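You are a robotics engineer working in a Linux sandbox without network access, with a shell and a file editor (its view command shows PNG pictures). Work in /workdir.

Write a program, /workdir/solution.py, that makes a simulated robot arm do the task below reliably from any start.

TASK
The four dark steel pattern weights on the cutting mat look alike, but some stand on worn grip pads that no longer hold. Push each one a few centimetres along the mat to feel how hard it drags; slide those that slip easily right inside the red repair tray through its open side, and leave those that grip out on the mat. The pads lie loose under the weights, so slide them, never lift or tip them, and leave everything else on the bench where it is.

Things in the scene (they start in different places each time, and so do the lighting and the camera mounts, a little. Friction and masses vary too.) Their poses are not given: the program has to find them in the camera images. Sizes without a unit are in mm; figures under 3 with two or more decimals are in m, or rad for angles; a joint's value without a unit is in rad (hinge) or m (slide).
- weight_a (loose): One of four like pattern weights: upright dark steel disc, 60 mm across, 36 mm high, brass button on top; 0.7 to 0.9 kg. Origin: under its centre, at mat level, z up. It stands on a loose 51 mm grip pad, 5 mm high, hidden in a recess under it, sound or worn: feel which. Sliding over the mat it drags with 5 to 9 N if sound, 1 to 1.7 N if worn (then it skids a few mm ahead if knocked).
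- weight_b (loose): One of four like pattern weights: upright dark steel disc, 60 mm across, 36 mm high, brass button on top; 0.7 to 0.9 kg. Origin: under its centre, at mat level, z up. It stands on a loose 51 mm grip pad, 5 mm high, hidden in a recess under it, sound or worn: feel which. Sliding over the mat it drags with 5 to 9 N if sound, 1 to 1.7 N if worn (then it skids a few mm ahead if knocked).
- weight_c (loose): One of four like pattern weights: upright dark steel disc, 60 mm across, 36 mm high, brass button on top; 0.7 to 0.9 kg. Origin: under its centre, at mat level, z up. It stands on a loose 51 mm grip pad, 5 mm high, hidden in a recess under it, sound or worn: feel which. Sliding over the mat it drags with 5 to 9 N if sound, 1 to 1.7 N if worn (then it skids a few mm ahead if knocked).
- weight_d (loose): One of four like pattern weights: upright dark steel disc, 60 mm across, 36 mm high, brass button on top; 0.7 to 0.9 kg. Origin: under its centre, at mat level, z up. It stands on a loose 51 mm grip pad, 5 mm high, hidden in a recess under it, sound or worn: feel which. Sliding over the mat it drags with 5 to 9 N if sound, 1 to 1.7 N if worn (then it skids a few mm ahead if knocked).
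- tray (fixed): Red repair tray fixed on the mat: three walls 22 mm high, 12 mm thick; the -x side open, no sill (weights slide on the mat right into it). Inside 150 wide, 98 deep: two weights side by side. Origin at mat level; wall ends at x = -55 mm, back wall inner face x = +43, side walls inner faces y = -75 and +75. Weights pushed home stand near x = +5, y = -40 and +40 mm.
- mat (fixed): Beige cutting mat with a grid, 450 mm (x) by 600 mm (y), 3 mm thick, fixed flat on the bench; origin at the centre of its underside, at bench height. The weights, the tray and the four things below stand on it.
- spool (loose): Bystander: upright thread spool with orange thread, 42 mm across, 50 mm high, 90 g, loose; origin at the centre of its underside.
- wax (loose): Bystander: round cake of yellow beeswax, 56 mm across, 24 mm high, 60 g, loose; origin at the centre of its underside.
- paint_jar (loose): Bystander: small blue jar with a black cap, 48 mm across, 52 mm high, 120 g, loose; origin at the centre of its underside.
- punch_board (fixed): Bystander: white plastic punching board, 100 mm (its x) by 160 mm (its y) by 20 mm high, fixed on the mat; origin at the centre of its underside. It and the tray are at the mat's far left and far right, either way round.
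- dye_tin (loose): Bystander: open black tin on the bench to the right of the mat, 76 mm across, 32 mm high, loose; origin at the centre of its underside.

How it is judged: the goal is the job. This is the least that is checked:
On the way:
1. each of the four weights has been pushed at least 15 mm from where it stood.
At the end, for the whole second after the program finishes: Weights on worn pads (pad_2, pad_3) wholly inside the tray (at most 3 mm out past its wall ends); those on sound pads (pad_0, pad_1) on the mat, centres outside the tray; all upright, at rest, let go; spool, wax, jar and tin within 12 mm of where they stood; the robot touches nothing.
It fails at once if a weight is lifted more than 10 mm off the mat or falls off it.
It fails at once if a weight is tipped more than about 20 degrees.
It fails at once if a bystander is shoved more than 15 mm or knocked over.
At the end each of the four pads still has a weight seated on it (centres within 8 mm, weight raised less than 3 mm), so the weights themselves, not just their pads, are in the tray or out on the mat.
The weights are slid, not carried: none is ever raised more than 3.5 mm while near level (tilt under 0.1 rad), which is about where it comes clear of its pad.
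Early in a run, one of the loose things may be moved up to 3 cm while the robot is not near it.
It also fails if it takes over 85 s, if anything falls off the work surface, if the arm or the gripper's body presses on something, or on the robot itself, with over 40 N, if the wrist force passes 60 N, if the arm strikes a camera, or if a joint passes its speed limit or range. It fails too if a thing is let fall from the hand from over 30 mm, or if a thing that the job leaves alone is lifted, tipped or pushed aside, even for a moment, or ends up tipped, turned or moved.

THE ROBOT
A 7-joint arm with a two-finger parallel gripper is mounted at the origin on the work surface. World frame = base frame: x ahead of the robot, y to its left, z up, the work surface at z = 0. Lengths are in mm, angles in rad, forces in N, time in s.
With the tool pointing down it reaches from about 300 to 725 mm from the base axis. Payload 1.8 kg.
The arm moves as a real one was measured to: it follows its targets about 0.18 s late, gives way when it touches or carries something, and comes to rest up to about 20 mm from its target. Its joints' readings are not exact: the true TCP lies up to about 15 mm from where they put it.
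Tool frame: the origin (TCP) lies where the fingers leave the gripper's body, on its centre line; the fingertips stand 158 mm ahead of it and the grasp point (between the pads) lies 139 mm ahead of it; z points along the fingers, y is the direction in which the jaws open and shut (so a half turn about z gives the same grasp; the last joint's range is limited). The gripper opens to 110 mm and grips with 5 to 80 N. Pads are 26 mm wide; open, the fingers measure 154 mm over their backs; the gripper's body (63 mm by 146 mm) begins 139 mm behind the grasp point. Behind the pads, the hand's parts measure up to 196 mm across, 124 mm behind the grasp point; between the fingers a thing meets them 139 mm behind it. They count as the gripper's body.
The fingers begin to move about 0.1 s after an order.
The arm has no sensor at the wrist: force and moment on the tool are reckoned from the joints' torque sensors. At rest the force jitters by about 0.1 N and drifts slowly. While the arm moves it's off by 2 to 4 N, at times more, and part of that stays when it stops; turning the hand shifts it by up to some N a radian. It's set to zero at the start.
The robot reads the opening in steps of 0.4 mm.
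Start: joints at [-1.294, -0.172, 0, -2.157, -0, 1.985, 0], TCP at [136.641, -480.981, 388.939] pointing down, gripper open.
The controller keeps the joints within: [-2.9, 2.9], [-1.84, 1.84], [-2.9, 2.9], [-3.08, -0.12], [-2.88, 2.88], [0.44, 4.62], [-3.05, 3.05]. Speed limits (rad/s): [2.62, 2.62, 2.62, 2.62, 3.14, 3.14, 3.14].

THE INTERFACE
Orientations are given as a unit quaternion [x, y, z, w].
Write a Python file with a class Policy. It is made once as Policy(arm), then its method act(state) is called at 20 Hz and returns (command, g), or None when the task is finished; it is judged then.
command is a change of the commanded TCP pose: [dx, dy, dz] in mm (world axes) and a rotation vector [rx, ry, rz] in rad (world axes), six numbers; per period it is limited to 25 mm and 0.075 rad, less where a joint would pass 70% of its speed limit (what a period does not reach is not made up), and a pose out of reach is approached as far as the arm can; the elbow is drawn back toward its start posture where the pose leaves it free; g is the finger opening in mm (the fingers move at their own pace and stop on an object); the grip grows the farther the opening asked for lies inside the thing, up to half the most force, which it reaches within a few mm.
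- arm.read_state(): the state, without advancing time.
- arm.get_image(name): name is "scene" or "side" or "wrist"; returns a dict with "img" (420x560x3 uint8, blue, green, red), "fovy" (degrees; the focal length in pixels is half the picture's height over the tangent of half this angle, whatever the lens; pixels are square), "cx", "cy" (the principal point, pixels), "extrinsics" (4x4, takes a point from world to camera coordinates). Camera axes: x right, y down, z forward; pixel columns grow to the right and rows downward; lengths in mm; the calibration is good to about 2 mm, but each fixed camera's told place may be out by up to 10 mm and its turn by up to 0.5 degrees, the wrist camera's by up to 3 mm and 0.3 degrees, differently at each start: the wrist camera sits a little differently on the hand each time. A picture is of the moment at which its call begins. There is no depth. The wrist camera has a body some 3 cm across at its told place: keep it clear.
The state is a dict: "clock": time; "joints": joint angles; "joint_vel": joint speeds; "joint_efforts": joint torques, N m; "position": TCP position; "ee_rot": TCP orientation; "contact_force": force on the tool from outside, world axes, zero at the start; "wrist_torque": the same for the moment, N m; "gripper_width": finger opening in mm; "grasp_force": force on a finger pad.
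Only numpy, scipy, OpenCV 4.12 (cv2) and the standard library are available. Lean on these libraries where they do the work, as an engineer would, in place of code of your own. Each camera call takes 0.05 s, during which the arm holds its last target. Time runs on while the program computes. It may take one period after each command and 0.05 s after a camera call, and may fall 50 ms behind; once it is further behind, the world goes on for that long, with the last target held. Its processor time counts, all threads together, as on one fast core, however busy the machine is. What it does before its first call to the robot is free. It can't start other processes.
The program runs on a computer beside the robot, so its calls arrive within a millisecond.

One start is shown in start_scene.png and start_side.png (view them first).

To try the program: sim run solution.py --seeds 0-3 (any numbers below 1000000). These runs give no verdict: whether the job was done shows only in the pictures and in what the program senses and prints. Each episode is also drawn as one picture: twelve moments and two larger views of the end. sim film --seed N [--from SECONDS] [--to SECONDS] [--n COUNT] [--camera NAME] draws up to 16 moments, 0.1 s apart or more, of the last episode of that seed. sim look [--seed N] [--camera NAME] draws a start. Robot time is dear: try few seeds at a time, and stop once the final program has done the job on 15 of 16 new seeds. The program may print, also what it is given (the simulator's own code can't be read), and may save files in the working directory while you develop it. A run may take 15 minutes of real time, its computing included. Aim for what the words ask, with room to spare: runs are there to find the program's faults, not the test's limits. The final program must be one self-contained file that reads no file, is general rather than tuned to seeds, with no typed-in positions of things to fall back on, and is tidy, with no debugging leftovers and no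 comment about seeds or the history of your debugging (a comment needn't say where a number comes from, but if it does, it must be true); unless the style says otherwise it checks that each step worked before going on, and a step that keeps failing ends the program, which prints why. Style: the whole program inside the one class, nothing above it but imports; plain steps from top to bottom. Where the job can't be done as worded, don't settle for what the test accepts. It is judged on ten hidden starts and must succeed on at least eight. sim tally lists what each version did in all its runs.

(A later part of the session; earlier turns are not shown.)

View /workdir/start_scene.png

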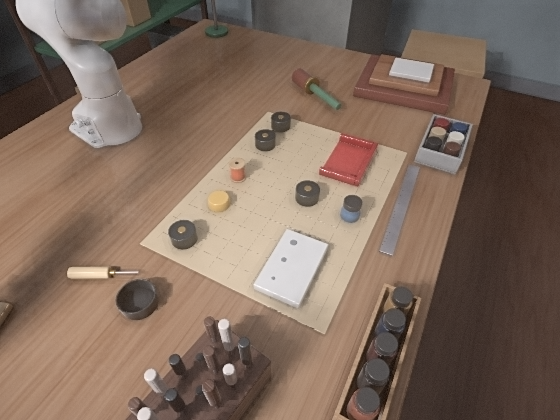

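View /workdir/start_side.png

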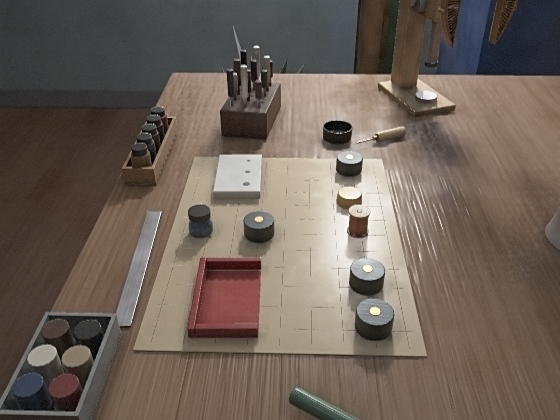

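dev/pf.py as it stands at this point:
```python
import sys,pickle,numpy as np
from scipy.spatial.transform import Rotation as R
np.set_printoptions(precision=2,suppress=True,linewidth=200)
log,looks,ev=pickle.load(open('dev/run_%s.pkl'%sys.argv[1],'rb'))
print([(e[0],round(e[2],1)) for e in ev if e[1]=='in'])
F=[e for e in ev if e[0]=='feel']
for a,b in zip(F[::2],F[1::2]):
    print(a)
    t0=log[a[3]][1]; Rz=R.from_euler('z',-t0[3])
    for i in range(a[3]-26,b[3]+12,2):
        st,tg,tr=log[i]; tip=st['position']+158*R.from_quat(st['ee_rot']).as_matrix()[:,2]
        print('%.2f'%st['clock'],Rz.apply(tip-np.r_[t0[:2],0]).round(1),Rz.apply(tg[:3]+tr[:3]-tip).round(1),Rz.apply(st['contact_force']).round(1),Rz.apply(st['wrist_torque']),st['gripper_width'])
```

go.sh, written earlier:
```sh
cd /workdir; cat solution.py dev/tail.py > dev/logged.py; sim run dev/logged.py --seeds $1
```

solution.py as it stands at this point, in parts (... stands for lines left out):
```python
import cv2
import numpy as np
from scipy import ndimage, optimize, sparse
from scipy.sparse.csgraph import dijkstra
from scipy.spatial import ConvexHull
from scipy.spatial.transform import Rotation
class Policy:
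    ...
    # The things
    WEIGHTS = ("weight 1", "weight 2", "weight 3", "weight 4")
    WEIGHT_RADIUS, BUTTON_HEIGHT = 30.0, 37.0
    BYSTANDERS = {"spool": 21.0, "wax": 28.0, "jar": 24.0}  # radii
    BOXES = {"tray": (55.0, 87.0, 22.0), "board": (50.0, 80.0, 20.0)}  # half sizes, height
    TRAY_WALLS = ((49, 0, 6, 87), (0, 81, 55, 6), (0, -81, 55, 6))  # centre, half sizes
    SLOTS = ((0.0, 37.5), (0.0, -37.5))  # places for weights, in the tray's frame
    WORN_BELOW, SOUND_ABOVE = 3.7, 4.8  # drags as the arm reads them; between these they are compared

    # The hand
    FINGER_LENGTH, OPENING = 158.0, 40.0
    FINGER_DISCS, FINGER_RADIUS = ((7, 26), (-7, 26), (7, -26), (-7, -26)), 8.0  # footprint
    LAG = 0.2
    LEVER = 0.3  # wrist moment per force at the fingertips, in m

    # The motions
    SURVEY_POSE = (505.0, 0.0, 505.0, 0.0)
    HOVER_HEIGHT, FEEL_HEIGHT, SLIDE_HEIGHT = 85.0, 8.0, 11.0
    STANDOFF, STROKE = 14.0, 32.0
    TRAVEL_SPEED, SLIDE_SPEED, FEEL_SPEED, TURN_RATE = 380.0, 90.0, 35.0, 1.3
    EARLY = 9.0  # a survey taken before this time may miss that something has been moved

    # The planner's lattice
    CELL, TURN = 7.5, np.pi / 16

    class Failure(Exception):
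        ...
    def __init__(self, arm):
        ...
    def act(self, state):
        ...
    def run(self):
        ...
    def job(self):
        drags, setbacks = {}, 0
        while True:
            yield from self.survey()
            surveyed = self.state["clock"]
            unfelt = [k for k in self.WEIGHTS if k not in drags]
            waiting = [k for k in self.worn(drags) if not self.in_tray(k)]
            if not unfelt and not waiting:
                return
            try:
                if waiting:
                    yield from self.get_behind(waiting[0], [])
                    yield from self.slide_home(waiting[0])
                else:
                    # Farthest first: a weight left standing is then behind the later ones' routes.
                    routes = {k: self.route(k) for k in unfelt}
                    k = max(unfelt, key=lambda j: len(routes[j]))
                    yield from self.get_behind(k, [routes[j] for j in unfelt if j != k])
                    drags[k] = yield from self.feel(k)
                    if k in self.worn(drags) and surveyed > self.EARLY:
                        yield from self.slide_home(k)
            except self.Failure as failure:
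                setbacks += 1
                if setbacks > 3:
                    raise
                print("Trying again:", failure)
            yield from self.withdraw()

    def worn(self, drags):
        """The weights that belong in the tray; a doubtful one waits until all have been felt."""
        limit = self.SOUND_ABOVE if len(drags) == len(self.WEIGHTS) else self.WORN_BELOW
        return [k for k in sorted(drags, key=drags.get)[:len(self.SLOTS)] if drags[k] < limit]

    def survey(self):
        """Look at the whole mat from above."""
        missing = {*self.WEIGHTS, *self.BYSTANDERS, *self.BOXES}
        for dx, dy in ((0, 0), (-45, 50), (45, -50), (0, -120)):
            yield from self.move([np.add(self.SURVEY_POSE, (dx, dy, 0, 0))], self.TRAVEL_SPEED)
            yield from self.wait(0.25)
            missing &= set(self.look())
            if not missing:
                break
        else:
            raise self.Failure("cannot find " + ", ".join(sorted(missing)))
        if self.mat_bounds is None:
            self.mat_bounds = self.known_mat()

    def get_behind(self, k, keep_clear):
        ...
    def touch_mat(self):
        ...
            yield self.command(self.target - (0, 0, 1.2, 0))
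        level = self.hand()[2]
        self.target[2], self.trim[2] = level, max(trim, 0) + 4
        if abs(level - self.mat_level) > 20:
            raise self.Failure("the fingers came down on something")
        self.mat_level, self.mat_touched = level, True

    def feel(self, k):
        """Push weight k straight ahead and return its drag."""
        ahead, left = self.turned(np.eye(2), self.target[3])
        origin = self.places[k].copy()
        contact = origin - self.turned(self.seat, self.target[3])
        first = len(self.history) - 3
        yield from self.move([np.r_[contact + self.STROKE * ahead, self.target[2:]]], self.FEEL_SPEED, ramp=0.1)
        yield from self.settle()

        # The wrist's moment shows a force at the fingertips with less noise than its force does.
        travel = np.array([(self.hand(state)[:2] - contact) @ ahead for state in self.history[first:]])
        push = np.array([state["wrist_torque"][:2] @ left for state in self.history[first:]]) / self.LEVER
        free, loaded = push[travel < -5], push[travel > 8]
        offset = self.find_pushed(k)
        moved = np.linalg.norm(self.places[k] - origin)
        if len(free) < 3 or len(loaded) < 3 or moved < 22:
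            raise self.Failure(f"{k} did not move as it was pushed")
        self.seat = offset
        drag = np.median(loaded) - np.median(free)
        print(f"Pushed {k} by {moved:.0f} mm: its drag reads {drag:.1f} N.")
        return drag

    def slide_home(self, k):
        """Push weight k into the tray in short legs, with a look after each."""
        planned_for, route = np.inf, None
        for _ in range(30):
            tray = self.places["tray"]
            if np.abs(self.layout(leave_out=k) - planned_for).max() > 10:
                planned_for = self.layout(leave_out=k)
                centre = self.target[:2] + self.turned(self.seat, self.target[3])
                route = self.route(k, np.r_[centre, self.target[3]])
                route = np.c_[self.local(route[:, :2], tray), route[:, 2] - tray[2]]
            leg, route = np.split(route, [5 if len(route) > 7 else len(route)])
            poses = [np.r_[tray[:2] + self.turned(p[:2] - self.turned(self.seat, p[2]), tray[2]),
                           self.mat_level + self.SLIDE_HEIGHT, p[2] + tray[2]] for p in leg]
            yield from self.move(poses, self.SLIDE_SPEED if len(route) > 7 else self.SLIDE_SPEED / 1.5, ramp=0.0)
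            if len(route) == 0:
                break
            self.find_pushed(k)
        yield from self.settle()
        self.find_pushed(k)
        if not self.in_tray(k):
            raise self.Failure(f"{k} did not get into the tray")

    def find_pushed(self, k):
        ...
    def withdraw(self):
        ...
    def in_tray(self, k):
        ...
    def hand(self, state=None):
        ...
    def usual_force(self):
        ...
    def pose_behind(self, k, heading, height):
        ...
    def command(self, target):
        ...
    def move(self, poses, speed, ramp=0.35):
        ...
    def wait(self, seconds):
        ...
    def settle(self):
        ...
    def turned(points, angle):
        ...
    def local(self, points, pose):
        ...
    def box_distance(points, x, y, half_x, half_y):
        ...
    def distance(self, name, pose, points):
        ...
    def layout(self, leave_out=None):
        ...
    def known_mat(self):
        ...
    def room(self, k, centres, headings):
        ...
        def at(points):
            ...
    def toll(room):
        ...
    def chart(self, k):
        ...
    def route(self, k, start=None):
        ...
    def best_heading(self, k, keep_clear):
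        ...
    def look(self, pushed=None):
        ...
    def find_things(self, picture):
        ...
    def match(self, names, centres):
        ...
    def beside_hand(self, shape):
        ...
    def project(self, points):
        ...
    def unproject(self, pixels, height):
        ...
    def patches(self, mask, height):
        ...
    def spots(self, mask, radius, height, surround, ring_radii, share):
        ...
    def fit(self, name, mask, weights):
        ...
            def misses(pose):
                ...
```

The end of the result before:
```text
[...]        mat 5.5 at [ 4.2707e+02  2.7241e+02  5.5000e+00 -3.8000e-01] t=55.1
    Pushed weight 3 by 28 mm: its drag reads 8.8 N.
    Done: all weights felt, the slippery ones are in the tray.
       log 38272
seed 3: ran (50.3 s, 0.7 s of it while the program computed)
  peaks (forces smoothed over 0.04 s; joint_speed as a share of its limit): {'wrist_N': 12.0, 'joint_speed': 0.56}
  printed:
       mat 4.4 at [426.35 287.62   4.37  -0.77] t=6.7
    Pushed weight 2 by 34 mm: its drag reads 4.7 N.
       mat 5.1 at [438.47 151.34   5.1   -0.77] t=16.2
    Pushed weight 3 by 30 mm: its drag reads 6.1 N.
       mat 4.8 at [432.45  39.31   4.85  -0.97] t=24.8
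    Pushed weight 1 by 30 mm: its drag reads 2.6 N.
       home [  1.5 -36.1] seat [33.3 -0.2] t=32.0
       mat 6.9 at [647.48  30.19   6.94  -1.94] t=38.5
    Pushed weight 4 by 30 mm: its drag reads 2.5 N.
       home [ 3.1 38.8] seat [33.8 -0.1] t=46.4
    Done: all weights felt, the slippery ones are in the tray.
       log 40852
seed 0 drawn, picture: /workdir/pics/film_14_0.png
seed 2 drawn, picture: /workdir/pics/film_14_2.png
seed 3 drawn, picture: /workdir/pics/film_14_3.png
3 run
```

```bash
cd /workdir; python3 dev/an.py 56910 38272 40852; python3 dev/pf.py 40852 | sed -n '12,45p'; python3 dev/pf.py 56910 | sed -n '12,40p'
```

View /workdir/pics/film_14_0.png

```text
== 56910
  feel weight 3 hd 1.16 Fx 4.0 Fz 0.4 Ty 3.4 Fzmin 0.1 z [6.8 7. ] dur 1.6
  feel weight 2 hd 0.76 Fx 7.6 Fz 5.1 Ty 8.3 Fzmin -1.1 z [10.6 11.6] dur 1.7
  feel weight 1 hd 1.36 Fx 3.6 Fz -0.8 Ty 3.4 Fzmin -2.5 z [ 9.9 10.6] dur 1.5
  feel weight 4 hd -0.80 Fx 4.9 Fz 0.1 Ty 4.9 Fzmin -2.7 z [7.3 9.2] dur 1.6
  slide dur 7.9 lat 9.0 z [ 7.2 13.9]
  slide dur 5.7 lat 5.1 z [ 7.5 15.1]
  durations {'survey': [2.4, 1.9, 1.8, 1.7, 1.9, 1.9], 'get_behind': [5.2, 4.7, 4.8, 4.6, 5.0], 'withdraw': [0.8, 0.8, 0.7, 0.8, 0.8]}
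    weight 1 [1, 1, 2, 274, 274]    weight 2 [1, 2, 29, 31, 30]    weight 3 [33, 453, 451, 453, 452]    weight 4 [1, 1, 2, 1, 33]    jar [0, 1, 2, 1, 0]    wax [0, 1, 2, 0, 1]    spool [1, 2, 1, 1, 1]
== 38272
  feel weight 1 hd 0.79 Fx 1.6 Fz -1.3 Ty 2.1 Fzmin -2.8 z [7.6 9.7] dur 1.6
  feel weight 4 hd 1.97 Fx 5.9 Fz -1.6 Ty 5.1 Fzmin -3.0 z [6.6 6.8] dur 1.4
  feel weight 2 hd -1.53 Fx 3.0 Fz -1.2 Ty 2.5 Fzmin -3.0 z [6.8 7.1] dur 1.5
  feel weight 3 hd -0.38 Fx 8.8 Fz 3.4 Ty 8.7 Fzmin -0.7 z [10.8 11.1] dur 1.5
  slide dur 8.3 lat 8.7 z [ 7.2 13.8]
  slide dur 4.9 lat 7.2 z [ 6.9 15.7]
  durations {'survey': [2.4, 2.0, 1.9, 2.1, 1.8, 1.9], 'get_behind': [5.2, 4.7, 5.0, 5.5, 4.9], 'withdraw': [0.8, 0.8, 0.7, 0.8, 0.8]}
    weight 1 [33, 534, 534, 534, 532]    weight 2 [1, 1, 2, 225, 225]    weight 3 [1, 1, 1, 1, 29]    weight 4 [1, 1, 31, 31, 30]    jar [1, 1, 0, 0, 2]    wax [1, 1, 1, 1, 2]    spool [0, 1, 2, 1, 1]
== 40852
  feel weight 2 hd -0.77 Fx 5.3 Fz -0.8 Ty 4.8 Fzmin -2.2 z [6.8 8. ] dur 2.4
  feel weight 3 hd -0.77 Fx 4.1 Fz 0.1 Ty 6.1 Fzmin -0.9 z [10.  10.3] dur 1.4
  feel weight 1 hd -0.97 Fx 1.9 Fz 1.3 Ty 2.5 Fzmin -1.0 z [10.5 11. ] dur 1.5
  feel weight 4 hd -1.94 Fx 2.3 Fz -1.3 Ty 2.6 Fzmin -3.1 z [7.  7.2] dur 1.5
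  slide dur 4.8 lat 3.6 z [10.3 12.7]
  slide dur 5.2 lat 5.6 z [ 7.  14.6]
  durations {'survey': [2.4, 1.9, 1.8, 1.9, 1.8], 'get_behind': [5.0, 4.8, 4.6, 5.0], 'withdraw': [0.7, 0.8, 0.8, 0.7]}
    weight 1 [1, 1, 340, 340]    weight 2 [34, 34, 34, 35]    weight 3 [1, 30, 30, 31]    weight 4 [0, 0, 0, 165]    jar [0, 1, 0, 1]    wax [1, 0, 1, 1]    spool [1, 1, 1, 2]
7.04 [0.7 0.5 5.4] [-2.1  3.5  6.9] [-1.6 -2.2  1.9] [-0.21  0.32 -0.06] 40.068
7.14 [0.5 0.8 5.9] [-2.3  3.2  8.2] [-1.  -2.5  0.3] [-0.23  0.21 -0.08] 40.068
7.24 [0.5 1.1 6.4] [-2.6  2.7  8.7] [ 0.1 -1.4 -0.7] [-0.05  0.09 -0.03] 40.068
7.34 [0.6 1.6 7.2] [-2.9  1.9  9. ] [-0.4 -1.9 -1.6] [ 0.01  0.12 -0.08] 40.068
7.44 [0.5 2.4 8.5] [-2.7  0.4  8.5] [-1.1 -2.6 -2.4] [-0.03  0.17 -0.11] 40.068
7.54 [ 0.2  3.5 10.2] [ 0.2 -1.7  7.1] [-0.3 -1.5 -2.3] [ 0.04  0.14 -0.07] 40.068
7.64 [ 0.2  4.3 11.5] [ 3.3 -3.9  5.8] [ 0.  -1.5 -2.1] [ 0.02  0.13 -0.06] 40.068
7.74 [ 1.8  4.3 12. ] [ 5.4 -5.3  5.3] [-0.3 -1.4 -2. ] [ 0.04  0.17 -0.05] 40.068
7.84 [ 5.1  3.4 11.8] [ 6.  -5.6  5.5] [-0.7 -0.7 -2.3] [ 0.06  0.2  -0.05] 40.068
7.94 [ 9.9  1.9 11.4] [ 4.7 -4.8  5.9] [-0.1 -0.6 -1.6] [ 0.06  0.1  -0.04] 40.068
8.04 [12.9  0.8 11.1] [ 5.  -3.9  6.2] [-4.1 -1.1  0.3] [-0.01  1.37 -0.08] 40.068
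8.14 [12.8  0.9 11.3] [ 9.4 -4.3  6. ] [-4.1 -2.1 -0.8] [-0.26  1.17 -0.12] 40.068
8.24 [13.1  0.8 11.2] [14.6 -4.5  6.1] [-5.7 -1.7 -0.6] [-0.11  1.75 -0.16] 40.068
8.34 [14.5  0.4 11.2] [19.7 -4.4  6.1] [-6.5 -1.5 -0.2] [ 0.04  2.03 -0.11] 40.068
8.44 [17.6 -0.3 11.2] [23.4 -3.6  6. ] [-7.7 -0.6 -0.9] [ 0.35  2.34 -0.07] 40.068
8.54 [23.2 -1.4 11.4] [23.9 -2.1  5.9] [-7.  -0.2 -2.6] [ 0.37  2.16 -0.06] 40.068
8.64 [31.  -2.8 11.6] [20.8  0.2  5.7] [-5.7  0.7 -4. ] [ 0.38  1.74 -0.02] 40.068
8.74 [38.6 -4.1 12. ] [16.3  2.7  5.3] [-6.5 -0.1 -3.4] [ 0.16  1.43 -0.06] 40.068
8.84 [43.5 -4.8 12.3] [12.  5.  5.] [-4.7 -0.5 -4.2] [ 0.13  1.43 -0.02] 40.068
8.94 [45.2 -4.6 12.3] [9.4 6.4 5. ] [-5.3 -1.2 -3.9] [-0.17  1.52 -0.06] 40.068
9.04 [45.2 -4.6 12. ] [9.3 8.  5.3] [-5.3 -1.9 -2.9] [-0.42  1.52 -0.08] 40.068
9.14 [45.3 -4.5 12.1] [9.4 9.4 5.2] [-5.4 -2.3 -3.2] [-0.51  1.5  -0.09] 40.068
9.24 [45.3 -4.5 12. ] [ 9.4 10.9  5.3] [-5.9 -3.3 -2.2] [-0.7   1.61 -0.1 ] 40.068
9.34 [45.4 -4.4 12. ] [ 9.4 12.4  5.3] [-6.3 -4.  -2.5] [-0.87  1.69 -0.13] 40.068
9.44 [45.5 -4.2 12. ] [ 9.2 13.6  5.3] [-6.1 -4.3 -2.6] [-0.96  1.61 -0.16] 40.068
9.54 [45.6 -4.  11.9] [ 9.1 14.7  5.4] [-5.8 -4.7 -1.5] [-1.13  1.58 -0.16] 40.068
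9.64 [45.6 -3.9 11.9] [ 9.  15.9  5.4] [-5.8 -4.8 -1.9] [-1.21  1.54 -0.17] 40.068
9.74 [45.9 -3.3 11.9] [ 8.5 16.4  5.4] [-4.8 -5.1 -1.6] [-1.18  1.36 -0.2 ] 40.068
9.84 [46.5 -2.3 11.9] [-3.7  0.3  4.9] [-4.8 -4.8 -2.2] [-1.17  1.33 -0.19] 40.068
9.99 [46.8 -1.5 11.6] [-11.5  -0.    5.1] [-3.8 -4.9 -0.6] [-1.24  1.07 -0.18] 40.068
10.09 [44.8 -2.3 10.9] [-13.9   0.7   5.8] [-0.7 -0.9 -2.3] [ 0.03  0.13 -0.03] 40.068
10.19 [40.6 -1.4 10.9] [-11.   -0.4  18. ] [ 0.4 -1.  -1.8] [ 0.09  0.03 -0.03] 40.068
10.29 [35.2 -0.6 11.2] [-6.3 -1.5 42. ] [ 0.9 -1.8 -2.9] [ 0.02  0.07 -0.07] 40.068
10.39 [31.9  2.2 15.9] [-3.  -4.4 61.7] [-1.  -0.6 -5.7] [ 0.17  0.27 -0.06] 40.068
7.24 [-0.8 -3.6  8.3] [1.8 1.9 9.5] [-12.7   2.9  -2.1] [0.43 2.25 0.7 ] 40.068
7.34 [ 0.2 -4.8  9.9] [0.5 4.6 8.7] [-14.5   2.6  -2.1] [0.36 2.54 0.78] 40.068
7.44 [-0.  -5.6 11.7] [0.3 7.4 7. ] [-14.9   1.6  -2.2] [0.18 2.61 0.78] 40.068
7.54 [-0.9 -4.8 12.8] [1.1 8.3 5.9] [-13.5   1.2  -1.8] [0.14 2.4  0.69] 40.068
7.64 [-1.6 -2.2 12.8] [2.6 6.6 5.8] [-12.9   1.2  -1.9] [0.16 2.24 0.65] 40.068
7.74 [-1.6  0.4 12.5] [5.7 4.1 6.1] [-12.7   1.8  -2.3] [0.23 2.24 0.66] 40.068
7.84 [-0.6  1.2 12.5] [8.2 3.  6.2] [-13.2   1.6  -1.4] [0.21 2.3  0.68] 40.068
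7.94 [ 1.8  0.8 12.5] [9.4 3.2 6.1] [-14.    1.5  -2. ] [0.18 2.46 0.72] 40.068
8.04 [ 5.2  0.2 12.5] [9.6 3.8 6.2] [-13.4   1.7  -0.8] [0.27 2.35 0.69] 40.068
8.14 [ 8.9 -0.5 12.5] [9.4 4.5 6.2] [-13.6   2.5  -0.7] [0.41 2.38 0.72] 40.068
8.24 [12.4 -0.7 12.4] [9.4 4.8 6.3] [-16.    2.9  -0.3] [0.52 2.92 0.84] 40.068
8.34 [14.4 -0.2 12.3] [11.3  4.5  6.4] [-17.9   3.1   0.8] [0.6  3.47 0.88] 40.068
8.44 [15.5  0.1 12.4] [14.9  4.2  6.3] [-18.1   3.1  -0.2] [0.52 3.48 0.87] 40.068
8.54 [18.   0.3 12.4] [17.5  4.   6.2] [-17.2   2.7  -0.8] [0.44 3.35 0.78] 40.068
8.64 [23.   0.4 12.4] [17.4  3.9  6.3] [-17.8   3.2  -0.7] [0.52 3.46 0.84] 40.068
8.74 [29.7  0.3 12.4] [14.4  4.   6.3] [-16.4   2.6  -1.5] [0.39 3.22 0.77] 40.068
8.84 [36.   0.3 12.4] [11.   3.8  6.3] [-15.8   2.9  -1.3] [0.44 3.09 0.79] 40.068
8.94 [40.   0.3 12.4] [9.4 3.5 6.3] [-16.7   3.4  -1.2] [0.53 3.23 0.87] 40.068
9.04 [41.6  0.3 12.4] [9.  3.3 6.3] [-18.2   3.3  -1.3] [0.52 3.5  0.9 ] 40.068
9.14 [42.2  0.3 12.4] [8.6 3.4 6.3] [-18.5   3.4  -1.3] [0.55 3.6  0.91] 40.068
9.24 [43.   0.3 12.3] [-3.1 -0.   5.2] [-18.5   3.5  -0.5] [0.6  3.56 0.91] 40.068
9.39 [44.9  0.3 12.4] [-12.    0.    5.2] [-15.9   2.8  -1.1] [0.45 3.12 0.84] 40.068
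9.49 [43.8  0.4 12.4] [-16.3  -0.2   5.2] [-14.5   2.1  -1.6] [0.31 2.56 0.8 ] 40.068
9.59 [39.5  0.8 12.4] [-14.4  -0.9   5.2] [-14.    3.   -0.4] [0.53 2.45 0.79] 40.068
9.69 [32.3  1.7 12.4] [-8.8 -2.2 29.5] [-16.1   2.1  -1.1] [0.32 2.81 0.86] 40.068
9.79 [25.9  1.4 13.5] [-2.3 -2.  52.7] [-15.9   3.3  -2.6] [0.57 2.75 0.82] 40.068
('feel', 'in', 31.9083, 602, ('weight 2',))
30.56 [ 0.3 -2.9 11.8] [ 4.  -2.1 -5.7] [-13.4  -1.2  -0.1] [-0.19  2.25  0.67] 40.068
30.66 [-0.1 -2.8 11.4] [ 3.9 -1.8 -7.9] [-13.6  -0.5  -0.1] [-0.08  2.3   0.66] 40.068
```

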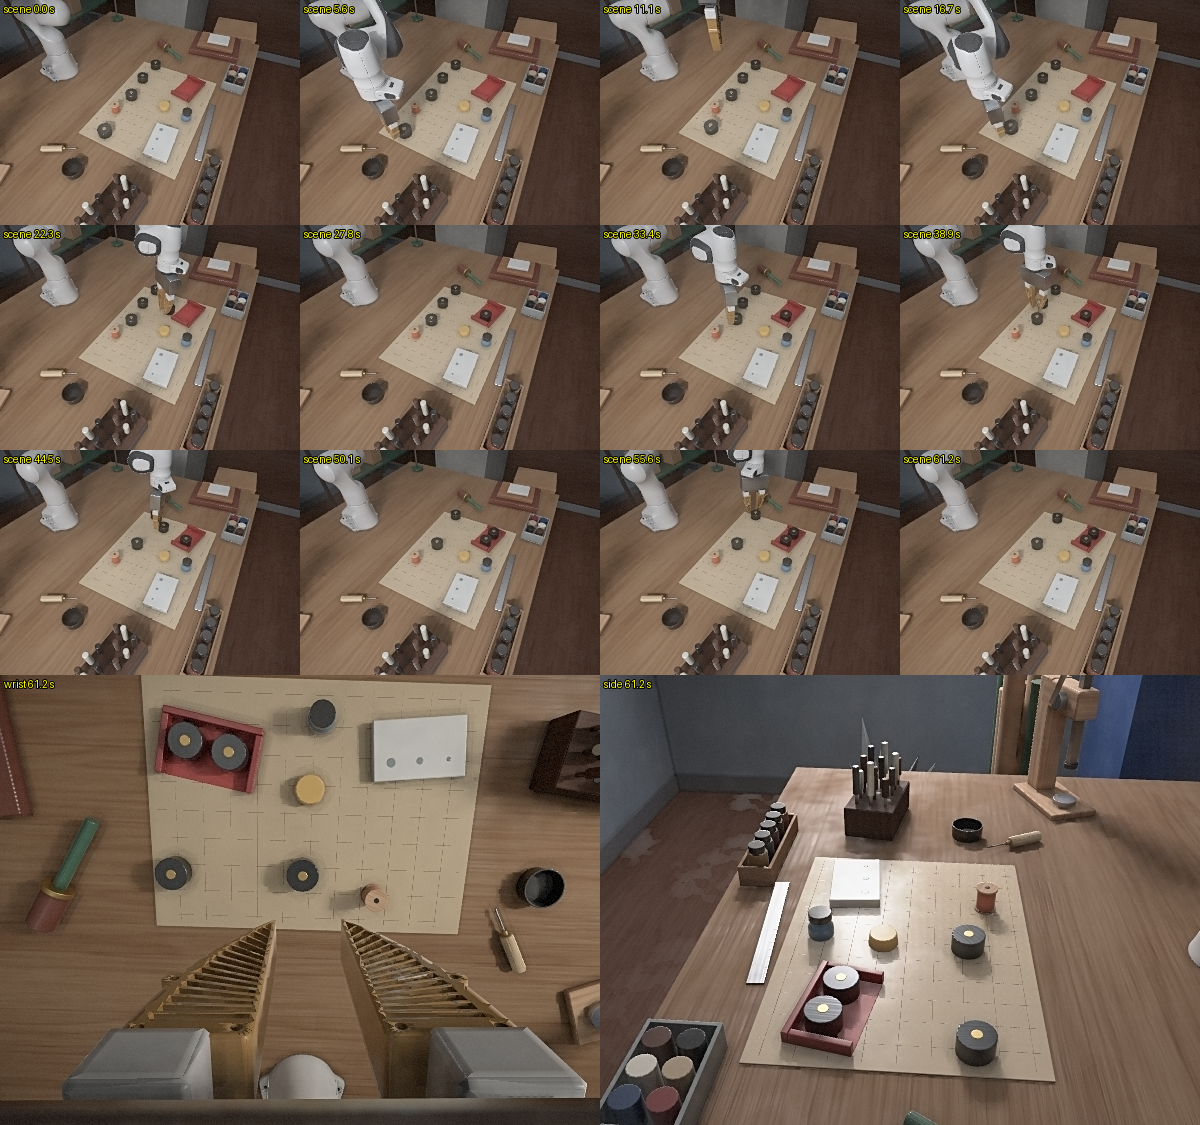

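```bash
cd /workdir; cat > dev/ex5t.py <<'E'

class Policy(Policy):
    def job(s):
        s.OPENING=0
        yield from s.move([np.array([370,-261,90,0.])],110,ramp=2.0); yield from s.wait(.3)
        yield from s.move([np.array([370,-261,15,0.])],60,ramp=1.); yield from s.wait(.5)
        a=len(s._log)
        for i in range(130):
            s.target[0]+=.7
            yield np.array([.7,0,0,0,0,0])
        for i in range(40):
            s.target[0]-=1
            yield np.array([-1.,0,0,0,0,0])
        s.sent[0]=s.target[0]+s.trim[0]
        for st,tg,tr in s._log[a::5]:
            tip=st['position']+158*Rotation.from_quat(st['ee_rot']).as_matrix()[:,2]
            print(tip.round(1),(tg[0]+tr[0]-tip[0]).round(1),st['contact_force'].round(1),st['wrist_torque'].round(2))
        s.look()
E
cat solution.py dev/tail.py dev/ex5t.py > dev/ex5.py; sim run dev/ex5.py --seeds 0 | cut -c1-150
```

```text
seed 0: ran (18.15 s)
  peaks (forces smoothed over 0.04 s; joint_speed as a share of its limit): {'wrist_N': 3.15, 'joint_speed': 0.07}
  printed:
    [ 370.4 -261.5   14.1] 1.3 [-7.4 -2.8 -0.6] [-0.5   1.27  0.37]
    [ 370.7 -261.3   14.2] 4.5 [-7.5 -2.6 -0.5] [-0.47  1.29  0.36]
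    [ 372.2 -260.    14.1] 6.5 [-8.  -3.3 -0.8] [-0.6   1.38  0.4 ]
    [ 373.6 -258.8   13.5] 8.7 [-9.8 -4.4 -0.9] [-0.79  1.68  0.47]
    [ 376.4 -258.6   13.6] 9.4 [-9.6 -4.3  0.4] [-0.68  1.65  0.44]
    [ 380.2 -259.1   13.5] 9.0 [-9.4 -4.4 -1.1] [-0.8   1.62  0.44]
    [ 384.1 -259.4   13.3] 8.7 [-9.6 -5.7 -0.6] [-0.97  1.66  0.43]
    [ 388.  -259.6   13.2] 8.3 [-10.7  -4.9   0.2] [-0.83  1.81  0.5 ]
    [ 391.9 -259.8   13.1] 7.9 [-8.9 -5.  -0.1] [-0.85  1.55  0.4 ]
    [ 395.8 -260.    13. ] 7.5 [-10.   -3.5  -0.3] [-0.61  1.74  0.5 ]
    [ 399.7 -260.2   12.9] 7.0 [-9.7 -3.7  0.3] [-0.59  1.68  0.45]
    [ 403.6 -260.5   12.8] 6.6 [-9.4 -3.6 -1. ] [-0.66  1.65  0.46]
    [ 407.6 -260.7   12.7] 6.2 [-11.4  -4.2  -1.9] [-0.79  2.01  0.54]
    [ 411.5 -260.9   12.5] 5.7 [-10.5  -3.3  -1.9] [-0.65  1.85  0.49]
    [ 415.5 -261.2   12.4] 5.3 [-8.9 -3.5 -1.4] [-0.66  1.6   0.41]
    [ 419.4 -261.4   12.3] 4.8 [-8.8 -4.2 -2.2] [-0.81  1.59  0.39]
    [ 421.6 -261.6   11.9] 6.2 [-11.3  -3.1  -0.6] [-0.56  2.31  0.46]
    [ 421.7 -261.6   11.9] 9.5 [-11.7  -3.2  -0.4] [-0.57  2.45  0.46]
    [ 424.8 -261.8   11.9] 10.0 [-10.7  -2.4  -0.4] [-0.47  2.29  0.42]
    [ 428.6 -261.8   11.9] 9.6 [-10.7  -4.3   0.6] [-0.73  2.29  0.38]
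    [ 432.1 -261.9   11.9] 9.7 [-12.   -5.3   0.3] [-0.91  2.51  0.46]
    [ 435.6 -261.9   11.9] 9.7 [-13.7  -3.3   0.5] [-0.57  2.78  0.57]
    [ 439.  -261.9   12. ] 9.7 [-11.8  -4.2   0.3] [-0.76  2.46  0.44]
    [ 442.5 -261.9   12. ] 9.7 [-13.   -2.8   0.7] [-0.49  2.67  0.53]
    [ 446.  -261.8   12. ] 9.7 [-13.5  -3.5   0.9] [-0.6   2.75  0.55]
    [ 449.5 -261.8   12. ] 9.7 [-13.3  -4.6   0.7] [-0.8   2.71  0.55]
    [ 453.  -261.8   12. ] 8.0 [-12.3  -4.3  -0.2] [-0.78  2.57  0.47]
    [ 455.1 -261.9   12. ] 0.9 [-11.6  -3.7  -0.1] [-0.57  2.32  0.49]
    [ 454.9 -262.2   11.9] -3.8 [-9.4 -4.6 -1. ] [-0.82  1.68  0.42]
    [ 453.8 -264.1   11.9] -7.7 [-10.1  -5.   -1.7] [-0.92  1.78  0.46]
    [ 450.9 -265.1   10.7] -9.9 [-8.3 -3.3 -2. ] [-0.66  1.48  0.37]
    [ 446.1 -264.8    8.1] -10.1 [-9.2 -2.9 -0.7] [-0.5   1.61  0.45]
    [ 441.5 -264.5    6.3] -10.4 [-9.1 -3.4  0.1] [-0.58  1.48  0.44]
    [ 436.3 -263.9    6.6] -10.3 [-7.9 -2.8 -1. ] [-0.52  1.36  0.38]
    Done: all weights felt, the slippery ones are in the tray.
       log 36400
seed 0 drawn, picture: /workdir/pics/film_15_0.png
1 run
```

```bash
cd /workdir; python3 - <<'E'
s=open('solution.py').read()
def rep(a,b):
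    global s
    assert a in s,a
    s=s.replace(a,b)
def between(a,b,new):
    global s
    i=s.index(a); j=s.index(b,i); s=s[:i]+new+s[j:]
rep("    WORN_BELOW, SOUND_ABOVE = 3.7, 4.8  # drags as the arm reads them; between these they are compared\n","    WEIGHT_LOAD = 8.0  # what a weight weighs, about\n    WORN_BELOW, SOUND_ABOVE = 3.6, 5.0  # a drag between these is judged against the other weights'\n")
rep("14.0, 32.0","14.0, 33.0"); rep("380.0, 90.0, 35.0","380.0, 90.0, 28.0")
between("                    routes = {k: self.route(k) for k in unfelt}","                    drags[k] = yield",'''                    routes = {k: self.route(k) for k in self.WEIGHTS
                              if drags.get(k, 0) < self.SOUND_ABOVE and not self.in_tray(k)}
                    k = max(unfelt, key=lambda j: len(routes.get(j, ())))
                    yield from self.get_behind(k, [routes[j] for j in routes if j != k])
''')
between("    def worn(self","    def survey(",'''    def worn(self, drags):
        """The weights for the tray: those that plainly slip, or that slip more easily than two others."""
        easiest = sorted(drags, key=drags.get)[:len(self.SLOTS)]
        return [k for k in easiest if drags[k] < self.WORN_BELOW
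                or drags[k] < self.SOUND_ABOVE and sum(drag > drags[k] for drag in drags.values()) >= 2]

''')
between("    def feel(self","    def slide_home(",'''    def feel(self, k):
        """Push weight k straight ahead and return its drag."""
        ahead, left = self.turned(np.eye(2), self.target[3])
        origin = self.places[k].copy()
        contact = origin - self.turned(self.seat, self.target[3])
        first = len(self.history) - 3
        yield from self.move([np.r_[contact + self.STROKE * ahead, self.target[2:]]], self.FEEL_SPEED, ramp=0.1)
        for _ in range(20):
            if (self.hand()[:2] - contact) @ ahead > self.STROKE - 3:
                break
            yield self.command(self.target)

        # The wrist's moment shows a push at the fingertips with less noise than its force does.
        states = self.history[first:]
        travel = np.array([(self.hand(state)[:2] - contact) @ ahead for state in states])
        forces = np.array([(state["wrist_torque"][:2] @ left / self.LEVER, state["contact_force"][2])
                           for state in states])
        free, loaded = forces[travel < -4], forces[travel > 6]
        offset = self.find_pushed(k)
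        moved = np.linalg.norm(self.places[k] - origin)
        if len(free) < 3 or len(loaded) < 3 or moved < 22:
            raise self.Failure(f"{k} did not move as it was pushed")
        self.seat = offset

        # The fingers' friction adds to the load on the pad, or takes from it.
        push, press = loaded.mean(axis=0) - free.mean(axis=0)
        drag = push / max(0.6, 1 + press / self.WEIGHT_LOAD)
        print(f"Pushed {k} by {moved:.0f} mm: it drags with {drag:.1f} N.")
        return drag

''')
open('solution.py','w').write(s)
E
cat > dev/mc.py <<'E'
import sys,numpy as np,cv2
sys.path.insert(0,'/workdir')
from solution import Policy
from multiprocessing import Pool
class A:
    def read_state(s): return dict(clock=0,position=np.zeros(3),ee_rot=[1,0,0,0])
def clear(p,k,c,h):
    f=c+p.turned(np.array(p.FINGER_DISCS)-p.seat,h); o={}
    for n,q in p.places.items():
        if n!=k: o[n]=min(p.distance(n,q,c[None])[0]-30,p.distance(n,q,f).min()-8)
    return np.array([min(o[n] for n in p.BYSTANDERS),min(o[n] for n in p.BOXES),min(o[n] for n in p.WEIGHTS if n!=k),-(p.mat_bounds[:,:2]@c+p.mat_bounds[:,2]).max()])
def one(seed):
    r=np.random.default_rng(seed);p=Policy(A());U=r.uniform
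    sl=[np.array([U(435,478),y+U(-14,14)]) for y in(-255,-127,0,127,255)]
    mid=np.array([U(612,640),U(-12,12)]); names=list(p.WEIGHTS)+['spool','wax']
    m=r.choice([0,0,5]); p.places[names.pop(m)]=mid
    for n,i in zip(names,r.permutation(5)): p.places[n]=sl[i]
    p.places['jar']=np.array([U(722,745),U(-15,15)]);sg=r.choice([-1,1])
    p.places['tray']=np.array([U(680,702),sg*U(178,202),U(-.25,.25)]);p.places['board']=np.array([U(680,705),-sg*U(178,202),U(-.25,.25)])
    n=r.choice(list(p.WEIGHTS)+list(p.BYSTANDERS)); a=U(0,6.28); p.places[n]+=30*np.array([np.cos(a),np.sin(a)])
    p.mat_bounds=p.known_mat()
    true=dict(zip(r.permutation(p.WEIGHTS),[U(2.5,4.2),U(2.5,4.2),U(4.5,7),U(4.5,7)]))
    drags={};lo=np.full(4,1e9);T=2.4;first=True;pic=np.full((700,550,3),255,np.uint8);px=lambda c:(int(c[0]-300),int(350-c[1]))
    for n,q in p.places.items():
        if len(q)==2: cv2.circle(pic,px(q),int(p.BYSTANDERS.get(n,30)),(0,0,0) if n[1]=='e' else (0,150,255),2)
        else: cv2.polylines(pic,[np.int32([px(q[:2]+p.turned(np.multiply(s,p.BOXES[n][:2]),q[2])) for s in((-1,1),(1,1),(1,-1),(-1,-1))])],n=='board',(0,0,255),2)
    def slide(k,h,back=0):
        nonlocal lo,T
        rt=p.route(k,np.r_[p.places[k]-p.turned((back,0),h),h]); T+=len(rt)*.135+.6
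        for q in rt: lo=np.minimum(lo,clear(p,k,q[:2],q[2])); cv2.line(pic,px(q),px(q[:2]-p.turned((15,0),q[2])),(0,160,0),1)
        p.places[k]=rt[-1,:2]
    try:
        while True:
            un=[k for k in p.WEIGHTS if k not in drags];w=[k for k in p.worn(drags) if not p.in_tray(k)]
            if not un and not w: break
            T+=7.7
            if w:
                h=p.best_heading(w[0],[]);slide(w[0],h,14)
            else:
                routes={k:p.route(k) for k in p.WEIGHTS if drags.get(k,0)<p.SOUND_ABOVE and not p.in_tray(k)}
                k=max(un,key=lambda j:len(routes.get(j,())));h=p.best_heading(k,[routes[j] for j in routes if j!=k]);T+=2.1
                for t in range(-14,35,4): lo=np.minimum(lo,clear(p,k,p.places[k]+p.turned((t,0),h),h))
                e=p.places[k]+p.turned((33,0),h);cv2.arrowedLine(pic,px(p.places[k]),px(e),(255,0,0),2);cv2.circle(pic,px(e),30,(255,150,150),1)
                p.places[k]=e;drags[k]=true[k]
                if k in p.worn(drags) and not first: slide(k,h)
            first=False
        msg=''
    except p.Failure as f: msg=str(f)
    cv2.putText(pic,'%d %s %s'%(seed,lo.round(),msg),(5,20),0,.5,(0,0,0),1)
    return seed,lo,T,msg,pic
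if __name__=='__main__':
    R=Pool(4).map(one,range(int(sys.argv[1])))
    L=np.array([x[1] for x in R]);print('bystander box weight mat\n',np.percentile(L,[0,2,10,50],axis=0).round(1),np.percentile([x[2] for x in R],[0,50,95,100]))
    print([(x[0],x[3]) for x in R if x[3]])
    R.sort(key=lambda x:-100*bool(x[3])+min(x[1][0]-8,x[1][1],x[1][2]-2))
    cv2.imwrite('m.png',np.vstack([np.hstack([x[4] for x in R[i:i+3]]) for i in(0,3)]))
E
time OMP_NUM_THREADS=1 python3 dev/mc.py 200
```

View /workdir/m.png

```text
bystander box weight mat
 [[ 4.1 -7.4 -0.9 10.6]
 [ 9.7  3.5  5.4 15.4]
 [16.4  3.5 10.7 15.4]
 [26.3  3.5 11.1 15.6]] [49.145 60.76  71.295 74.4  ]
[]

real	1m27.778s
user	5m21.334s
sys	0m8.933s
```

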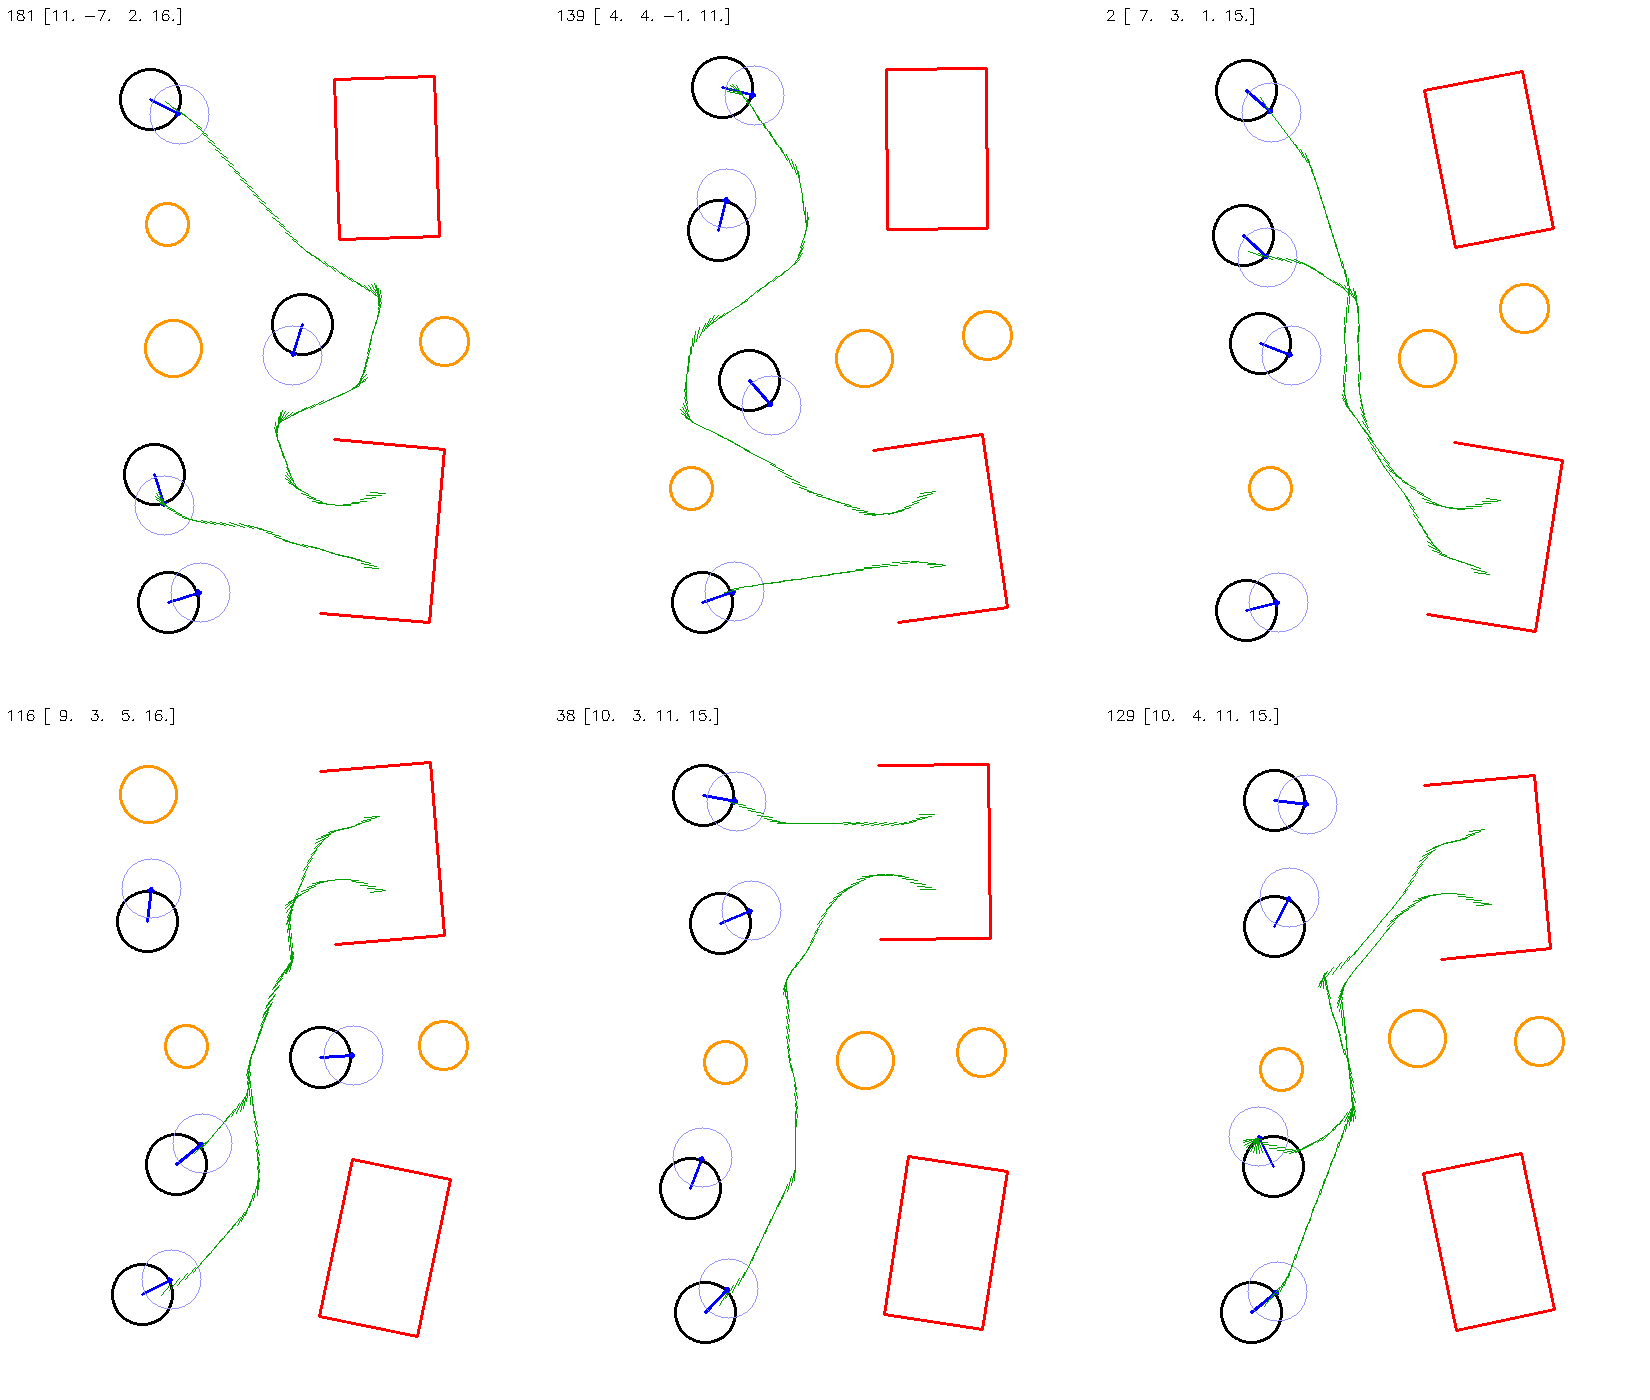

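```bash
cd /workdir; bash dev/go.sh 10-13 | tee dev/out.txt | grep -v " mat "; python3 dev/an.py $(awk '/ log /{print $2}' dev/out.txt)
```

```text
seed 10: ran (62.19 s, 1.14 s of it while the program computed)
  peaks (forces smoothed over 0.04 s; joint_speed as a share of its limit): {'wrist_N': 11.73, 'joint_speed': 0.54}
  printed:
    Pushed weight 1 by 31 mm: it drags with 2.2 N.
       home [-3.7 35.7] seat [32.5  2.7] t=25.2
    Pushed weight 4 by 32 mm: it drags with 2.3 N.
       home [  5.7 -35.3] seat [33.   2.3] t=40.1
    Pushed weight 2 by 30 mm: it drags with 7.4 N.
    Pushed weight 3 by 30 mm: it drags with 5.3 N.
    Done: all weights felt, the slippery ones are in the tray.
       log 83292
seed 11: ran (63.19 s, 1.19 s of it while the program computed)
  peaks (forces smoothed over 0.04 s; joint_speed as a share of its limit): {'wrist_N': 12.24, 'joint_speed': 0.58}
  printed:
    Pushed weight 1 by 30 mm: it drags with 2.1 N.
       home [  4.1 -37.6] seat [31.5 -0.5] t=26.6
    Pushed weight 4 by 32 mm: it drags with 5.8 N.
    Pushed weight 3 by 29 mm: it drags with 6.8 N.
    Pushed weight 2 by 31 mm: it drags with 1.8 N.
       home [ 6.3 38.2] seat [31.  -0.6] t=59.2
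    Done: all weights felt, the slippery ones are in the tray.
       log 88187
seed 12: ran (60.93 s, 1.43 s of it while the program computed)
  peaks (forces smoothed over 0.04 s; joint_speed as a share of its limit): {'wrist_N': 12.26, 'joint_speed': 0.56}
  printed:
    Pushed weight 3 by 33 mm: it drags with 2.4 N.
       home [ 4.9 40.4] seat [34.5  0. ] t=24.4
    Pushed weight 4 by 30 mm: it drags with 7.5 N.
    Pushed weight 1 by 31 mm: it drags with 6.7 N.
    Pushed weight 2 by 32 mm: it drags with 3.1 N.
       home [  6.1 -38. ] seat [33.5  0.9] t=56.9
    Done: all weights felt, the slippery ones are in the tray.
       log 64785
seed 13: ran (63.94 s, 1.04 s of it while the program computed)
  peaks (forces smoothed over 0.04 s; joint_speed as a share of its limit): {'wrist_N': 13.13, 'joint_speed': 0.53}
  printed:
    Pushed weight 4 by 31 mm: it drags with 2.1 N.
       home [ -0.7 -36. ] seat [33.  -1.9] t=25.3
    Pushed weight 3 by 31 mm: it drags with 2.9 N.
       home [ 4.4 38.5] seat [33.7 -1.8] t=41.5
    Pushed weight 1 by 29 mm: it drags with 7.5 N.
    Pushed weight 2 by 30 mm: it drags with 6.5 N.
    Done: all weights felt, the slippery ones are in the tray.
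       log 52527
seed 10 drawn, picture: /workdir/pics/film_19_10.png
seed 11 drawn, picture: /workdir/pics/film_19_11.png
seed 12 drawn, picture: /workdir/pics/film_19_12.png
seed 13 drawn, picture: /workdir/pics/film_19_13.png
4 run
== 83292
  feel weight 1 hd 0.82 Fx 3.2 Fz -2.8 Ty 1.4 Fzmin -4.2 z [ 7.9 10. ] dur 1.8
  feel weight 4 hd 1.80 Fx 3.8 Fz -0.7 Ty 2.0 Fzmin -2.7 z [7.2 7.4] dur 1.9
  feel weight 2 hd 1.40 Fx 6.0 Fz -2.9 Ty 4.7 Fzmin -3.5 z [7.3 8.2] dur 1.8
  feel weight 3 hd -0.75 Fx 5.8 Fz 1.1 Ty 6.0 Fzmin -1.1 z [ 9.8 10.1] dur 1.9
  slide dur 8.0 lat 9.5 z [ 7.2 15.2]
  slide dur 5.4 lat 5.5 z [ 7.2 14.6]
  durations {'survey': [2.4, 1.9, 1.9, 1.8, 1.7, 1.8], 'get_behind': [5.6, 4.8, 5.0, 4.7, 4.7], 'withdraw': [0.8, 0.8, 0.8, 0.8, 0.8]}
    weight 1 [37, 522, 525, 523, 527]    weight 2 [1, 1, 3, 33, 36]    weight 3 [1, 2, 2, 1, 30]    weight 4 [0, 1, 170, 168, 171]    jar [0, 1, 3, 1, 3]    wax [1, 2, 2, 1, 3]    spool [1, 1, 3, 0, 3]
== 88187
  feel weight 1 hd 0.76 Fx 1.9 Fz -0.1 Ty 2.1 Fzmin -1.1 z [8.2 9.8] dur 1.8
  feel weight 4 hd 1.95 Fx 4.9 Fz -1.2 Ty 4.9 Fzmin -2.0 z [6.6 6.7] dur 1.9
  feel weight 3 hd 0.96 Fx 9.0 Fz 2.2 Ty 8.6 Fzmin -0.2 z [10.4 11.2] dur 1.9
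  feel weight 2 hd 0.78 Fx 3.0 Fz 3.3 Ty 2.5 Fzmin 1.1 z [10.1 12.2] dur 1.9
  slide dur 9.1 lat 6.7 z [ 6.9 13.8]
  slide dur 4.7 lat 4.4 z [10.1 12.5]
  durations {'survey': [2.4, 1.9, 1.8, 2.1, 1.7, 1.9], 'get_behind': [5.8, 4.8, 5.1, 4.6, 4.6], 'withdraw': [0.8, 0.8, 0.7, 0.7, 0.8]}
    weight 1 [35, 472, 472, 473, 471]    weight 2 [1, 1, 2, 1, 265]    weight 3 [1, 1, 2, 33, 32]    weight 4 [1, 0, 36, 36, 35]    jar [1, 1, 1, 1, 1]    wax [1, 1, 2, 1, 1]    spool [0, 2, 2, 2, 1]
== 64785
  feel weight 3 hd -1.52 Fx 1.4 Fz 0.2 Ty 2.5 Fzmin -1.0 z [7.4 7.4] dur 1.9
  feel weight 4 hd -1.73 Fx 5.4 Fz -2.1 Ty 5.4 Fzmin -2.9 z [6.8 7. ] dur 2.0
  feel weight 1 hd -1.33 Fx 6.3 Fz 1.2 Ty 7.7 Fzmin -1.4 z [10.3 10.7] dur 2.0
  feel weight 2 hd 0.25 Fx 2.1 Fz 1.5 Ty 3.7 Fzmin 0.3 z [10.5 11.5] dur 1.9
  slide dur 7.4 lat 7.0 z [ 7.2 13.9]
  slide dur 4.2 lat 4.0 z [ 9.9 12. ]
  durations {'survey': [2.4, 1.8, 1.9, 1.9, 1.8, 1.9], 'get_behind': [5.7, 4.5, 5.0, 4.6, 5.0], 'withdraw': [0.8, 0.8, 0.8, 0.8, 0.8]}
    weight 1 [2, 1, 1, 33, 34]    weight 2 [2, 1, 2, 2, 236]    weight 3 [36, 388, 388, 387, 388]    weight 4 [1, 0, 34, 34, 34]    jar [1, 1, 1, 0, 1]    wax [1, 1, 0, 1, 0]    spool [1, 1, 2, 1, 1]
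== 52527
  feel weight 4 hd -0.51 Fx 2.6 Fz 0.4 Ty 2.3 Fzmin -3.3 z [10.1 11.2] dur 1.8
  feel weight 3 hd -1.30 Fx 4.4 Fz -0.9 Ty 2.5 Fzmin -1.5 z [6.6 6.6] dur 1.9
  feel weight 1 hd -1.50 Fx 7.8 Fz -0.3 Ty 7.2 Fzmin -1.8 z [9.3 9.8] dur 1.9
  feel weight 2 hd 0.08 Fx 11.1 Fz 5.5 Ty 11.1 Fzmin 2.8 z [10.4 10.9] dur 2.0
  slide dur 7.7 lat 9.1 z [ 6.9 14.5]
  slide dur 6.8 lat 7.4 z [ 6.6 14.3]
  durations {'survey': [2.4, 1.9, 1.9, 1.8, 1.8, 1.9], 'get_behind': [5.9, 4.8, 4.9, 4.6, 4.8], 'withdraw': [0.8, 0.8, 0.7, 0.8, 0.8]}
    weight 1 [1, 1, 1, 30, 30]    weight 2 [1, 1, 2, 2, 33]    weight 3 [2, 1, 376, 375, 375]    weight 4 [34, 514, 515, 514, 514]    jar [1, 1, 0, 1, 0]    wax [1, 1, 1, 0, 1]    spool [1, 0, 1, 1, 0]
```

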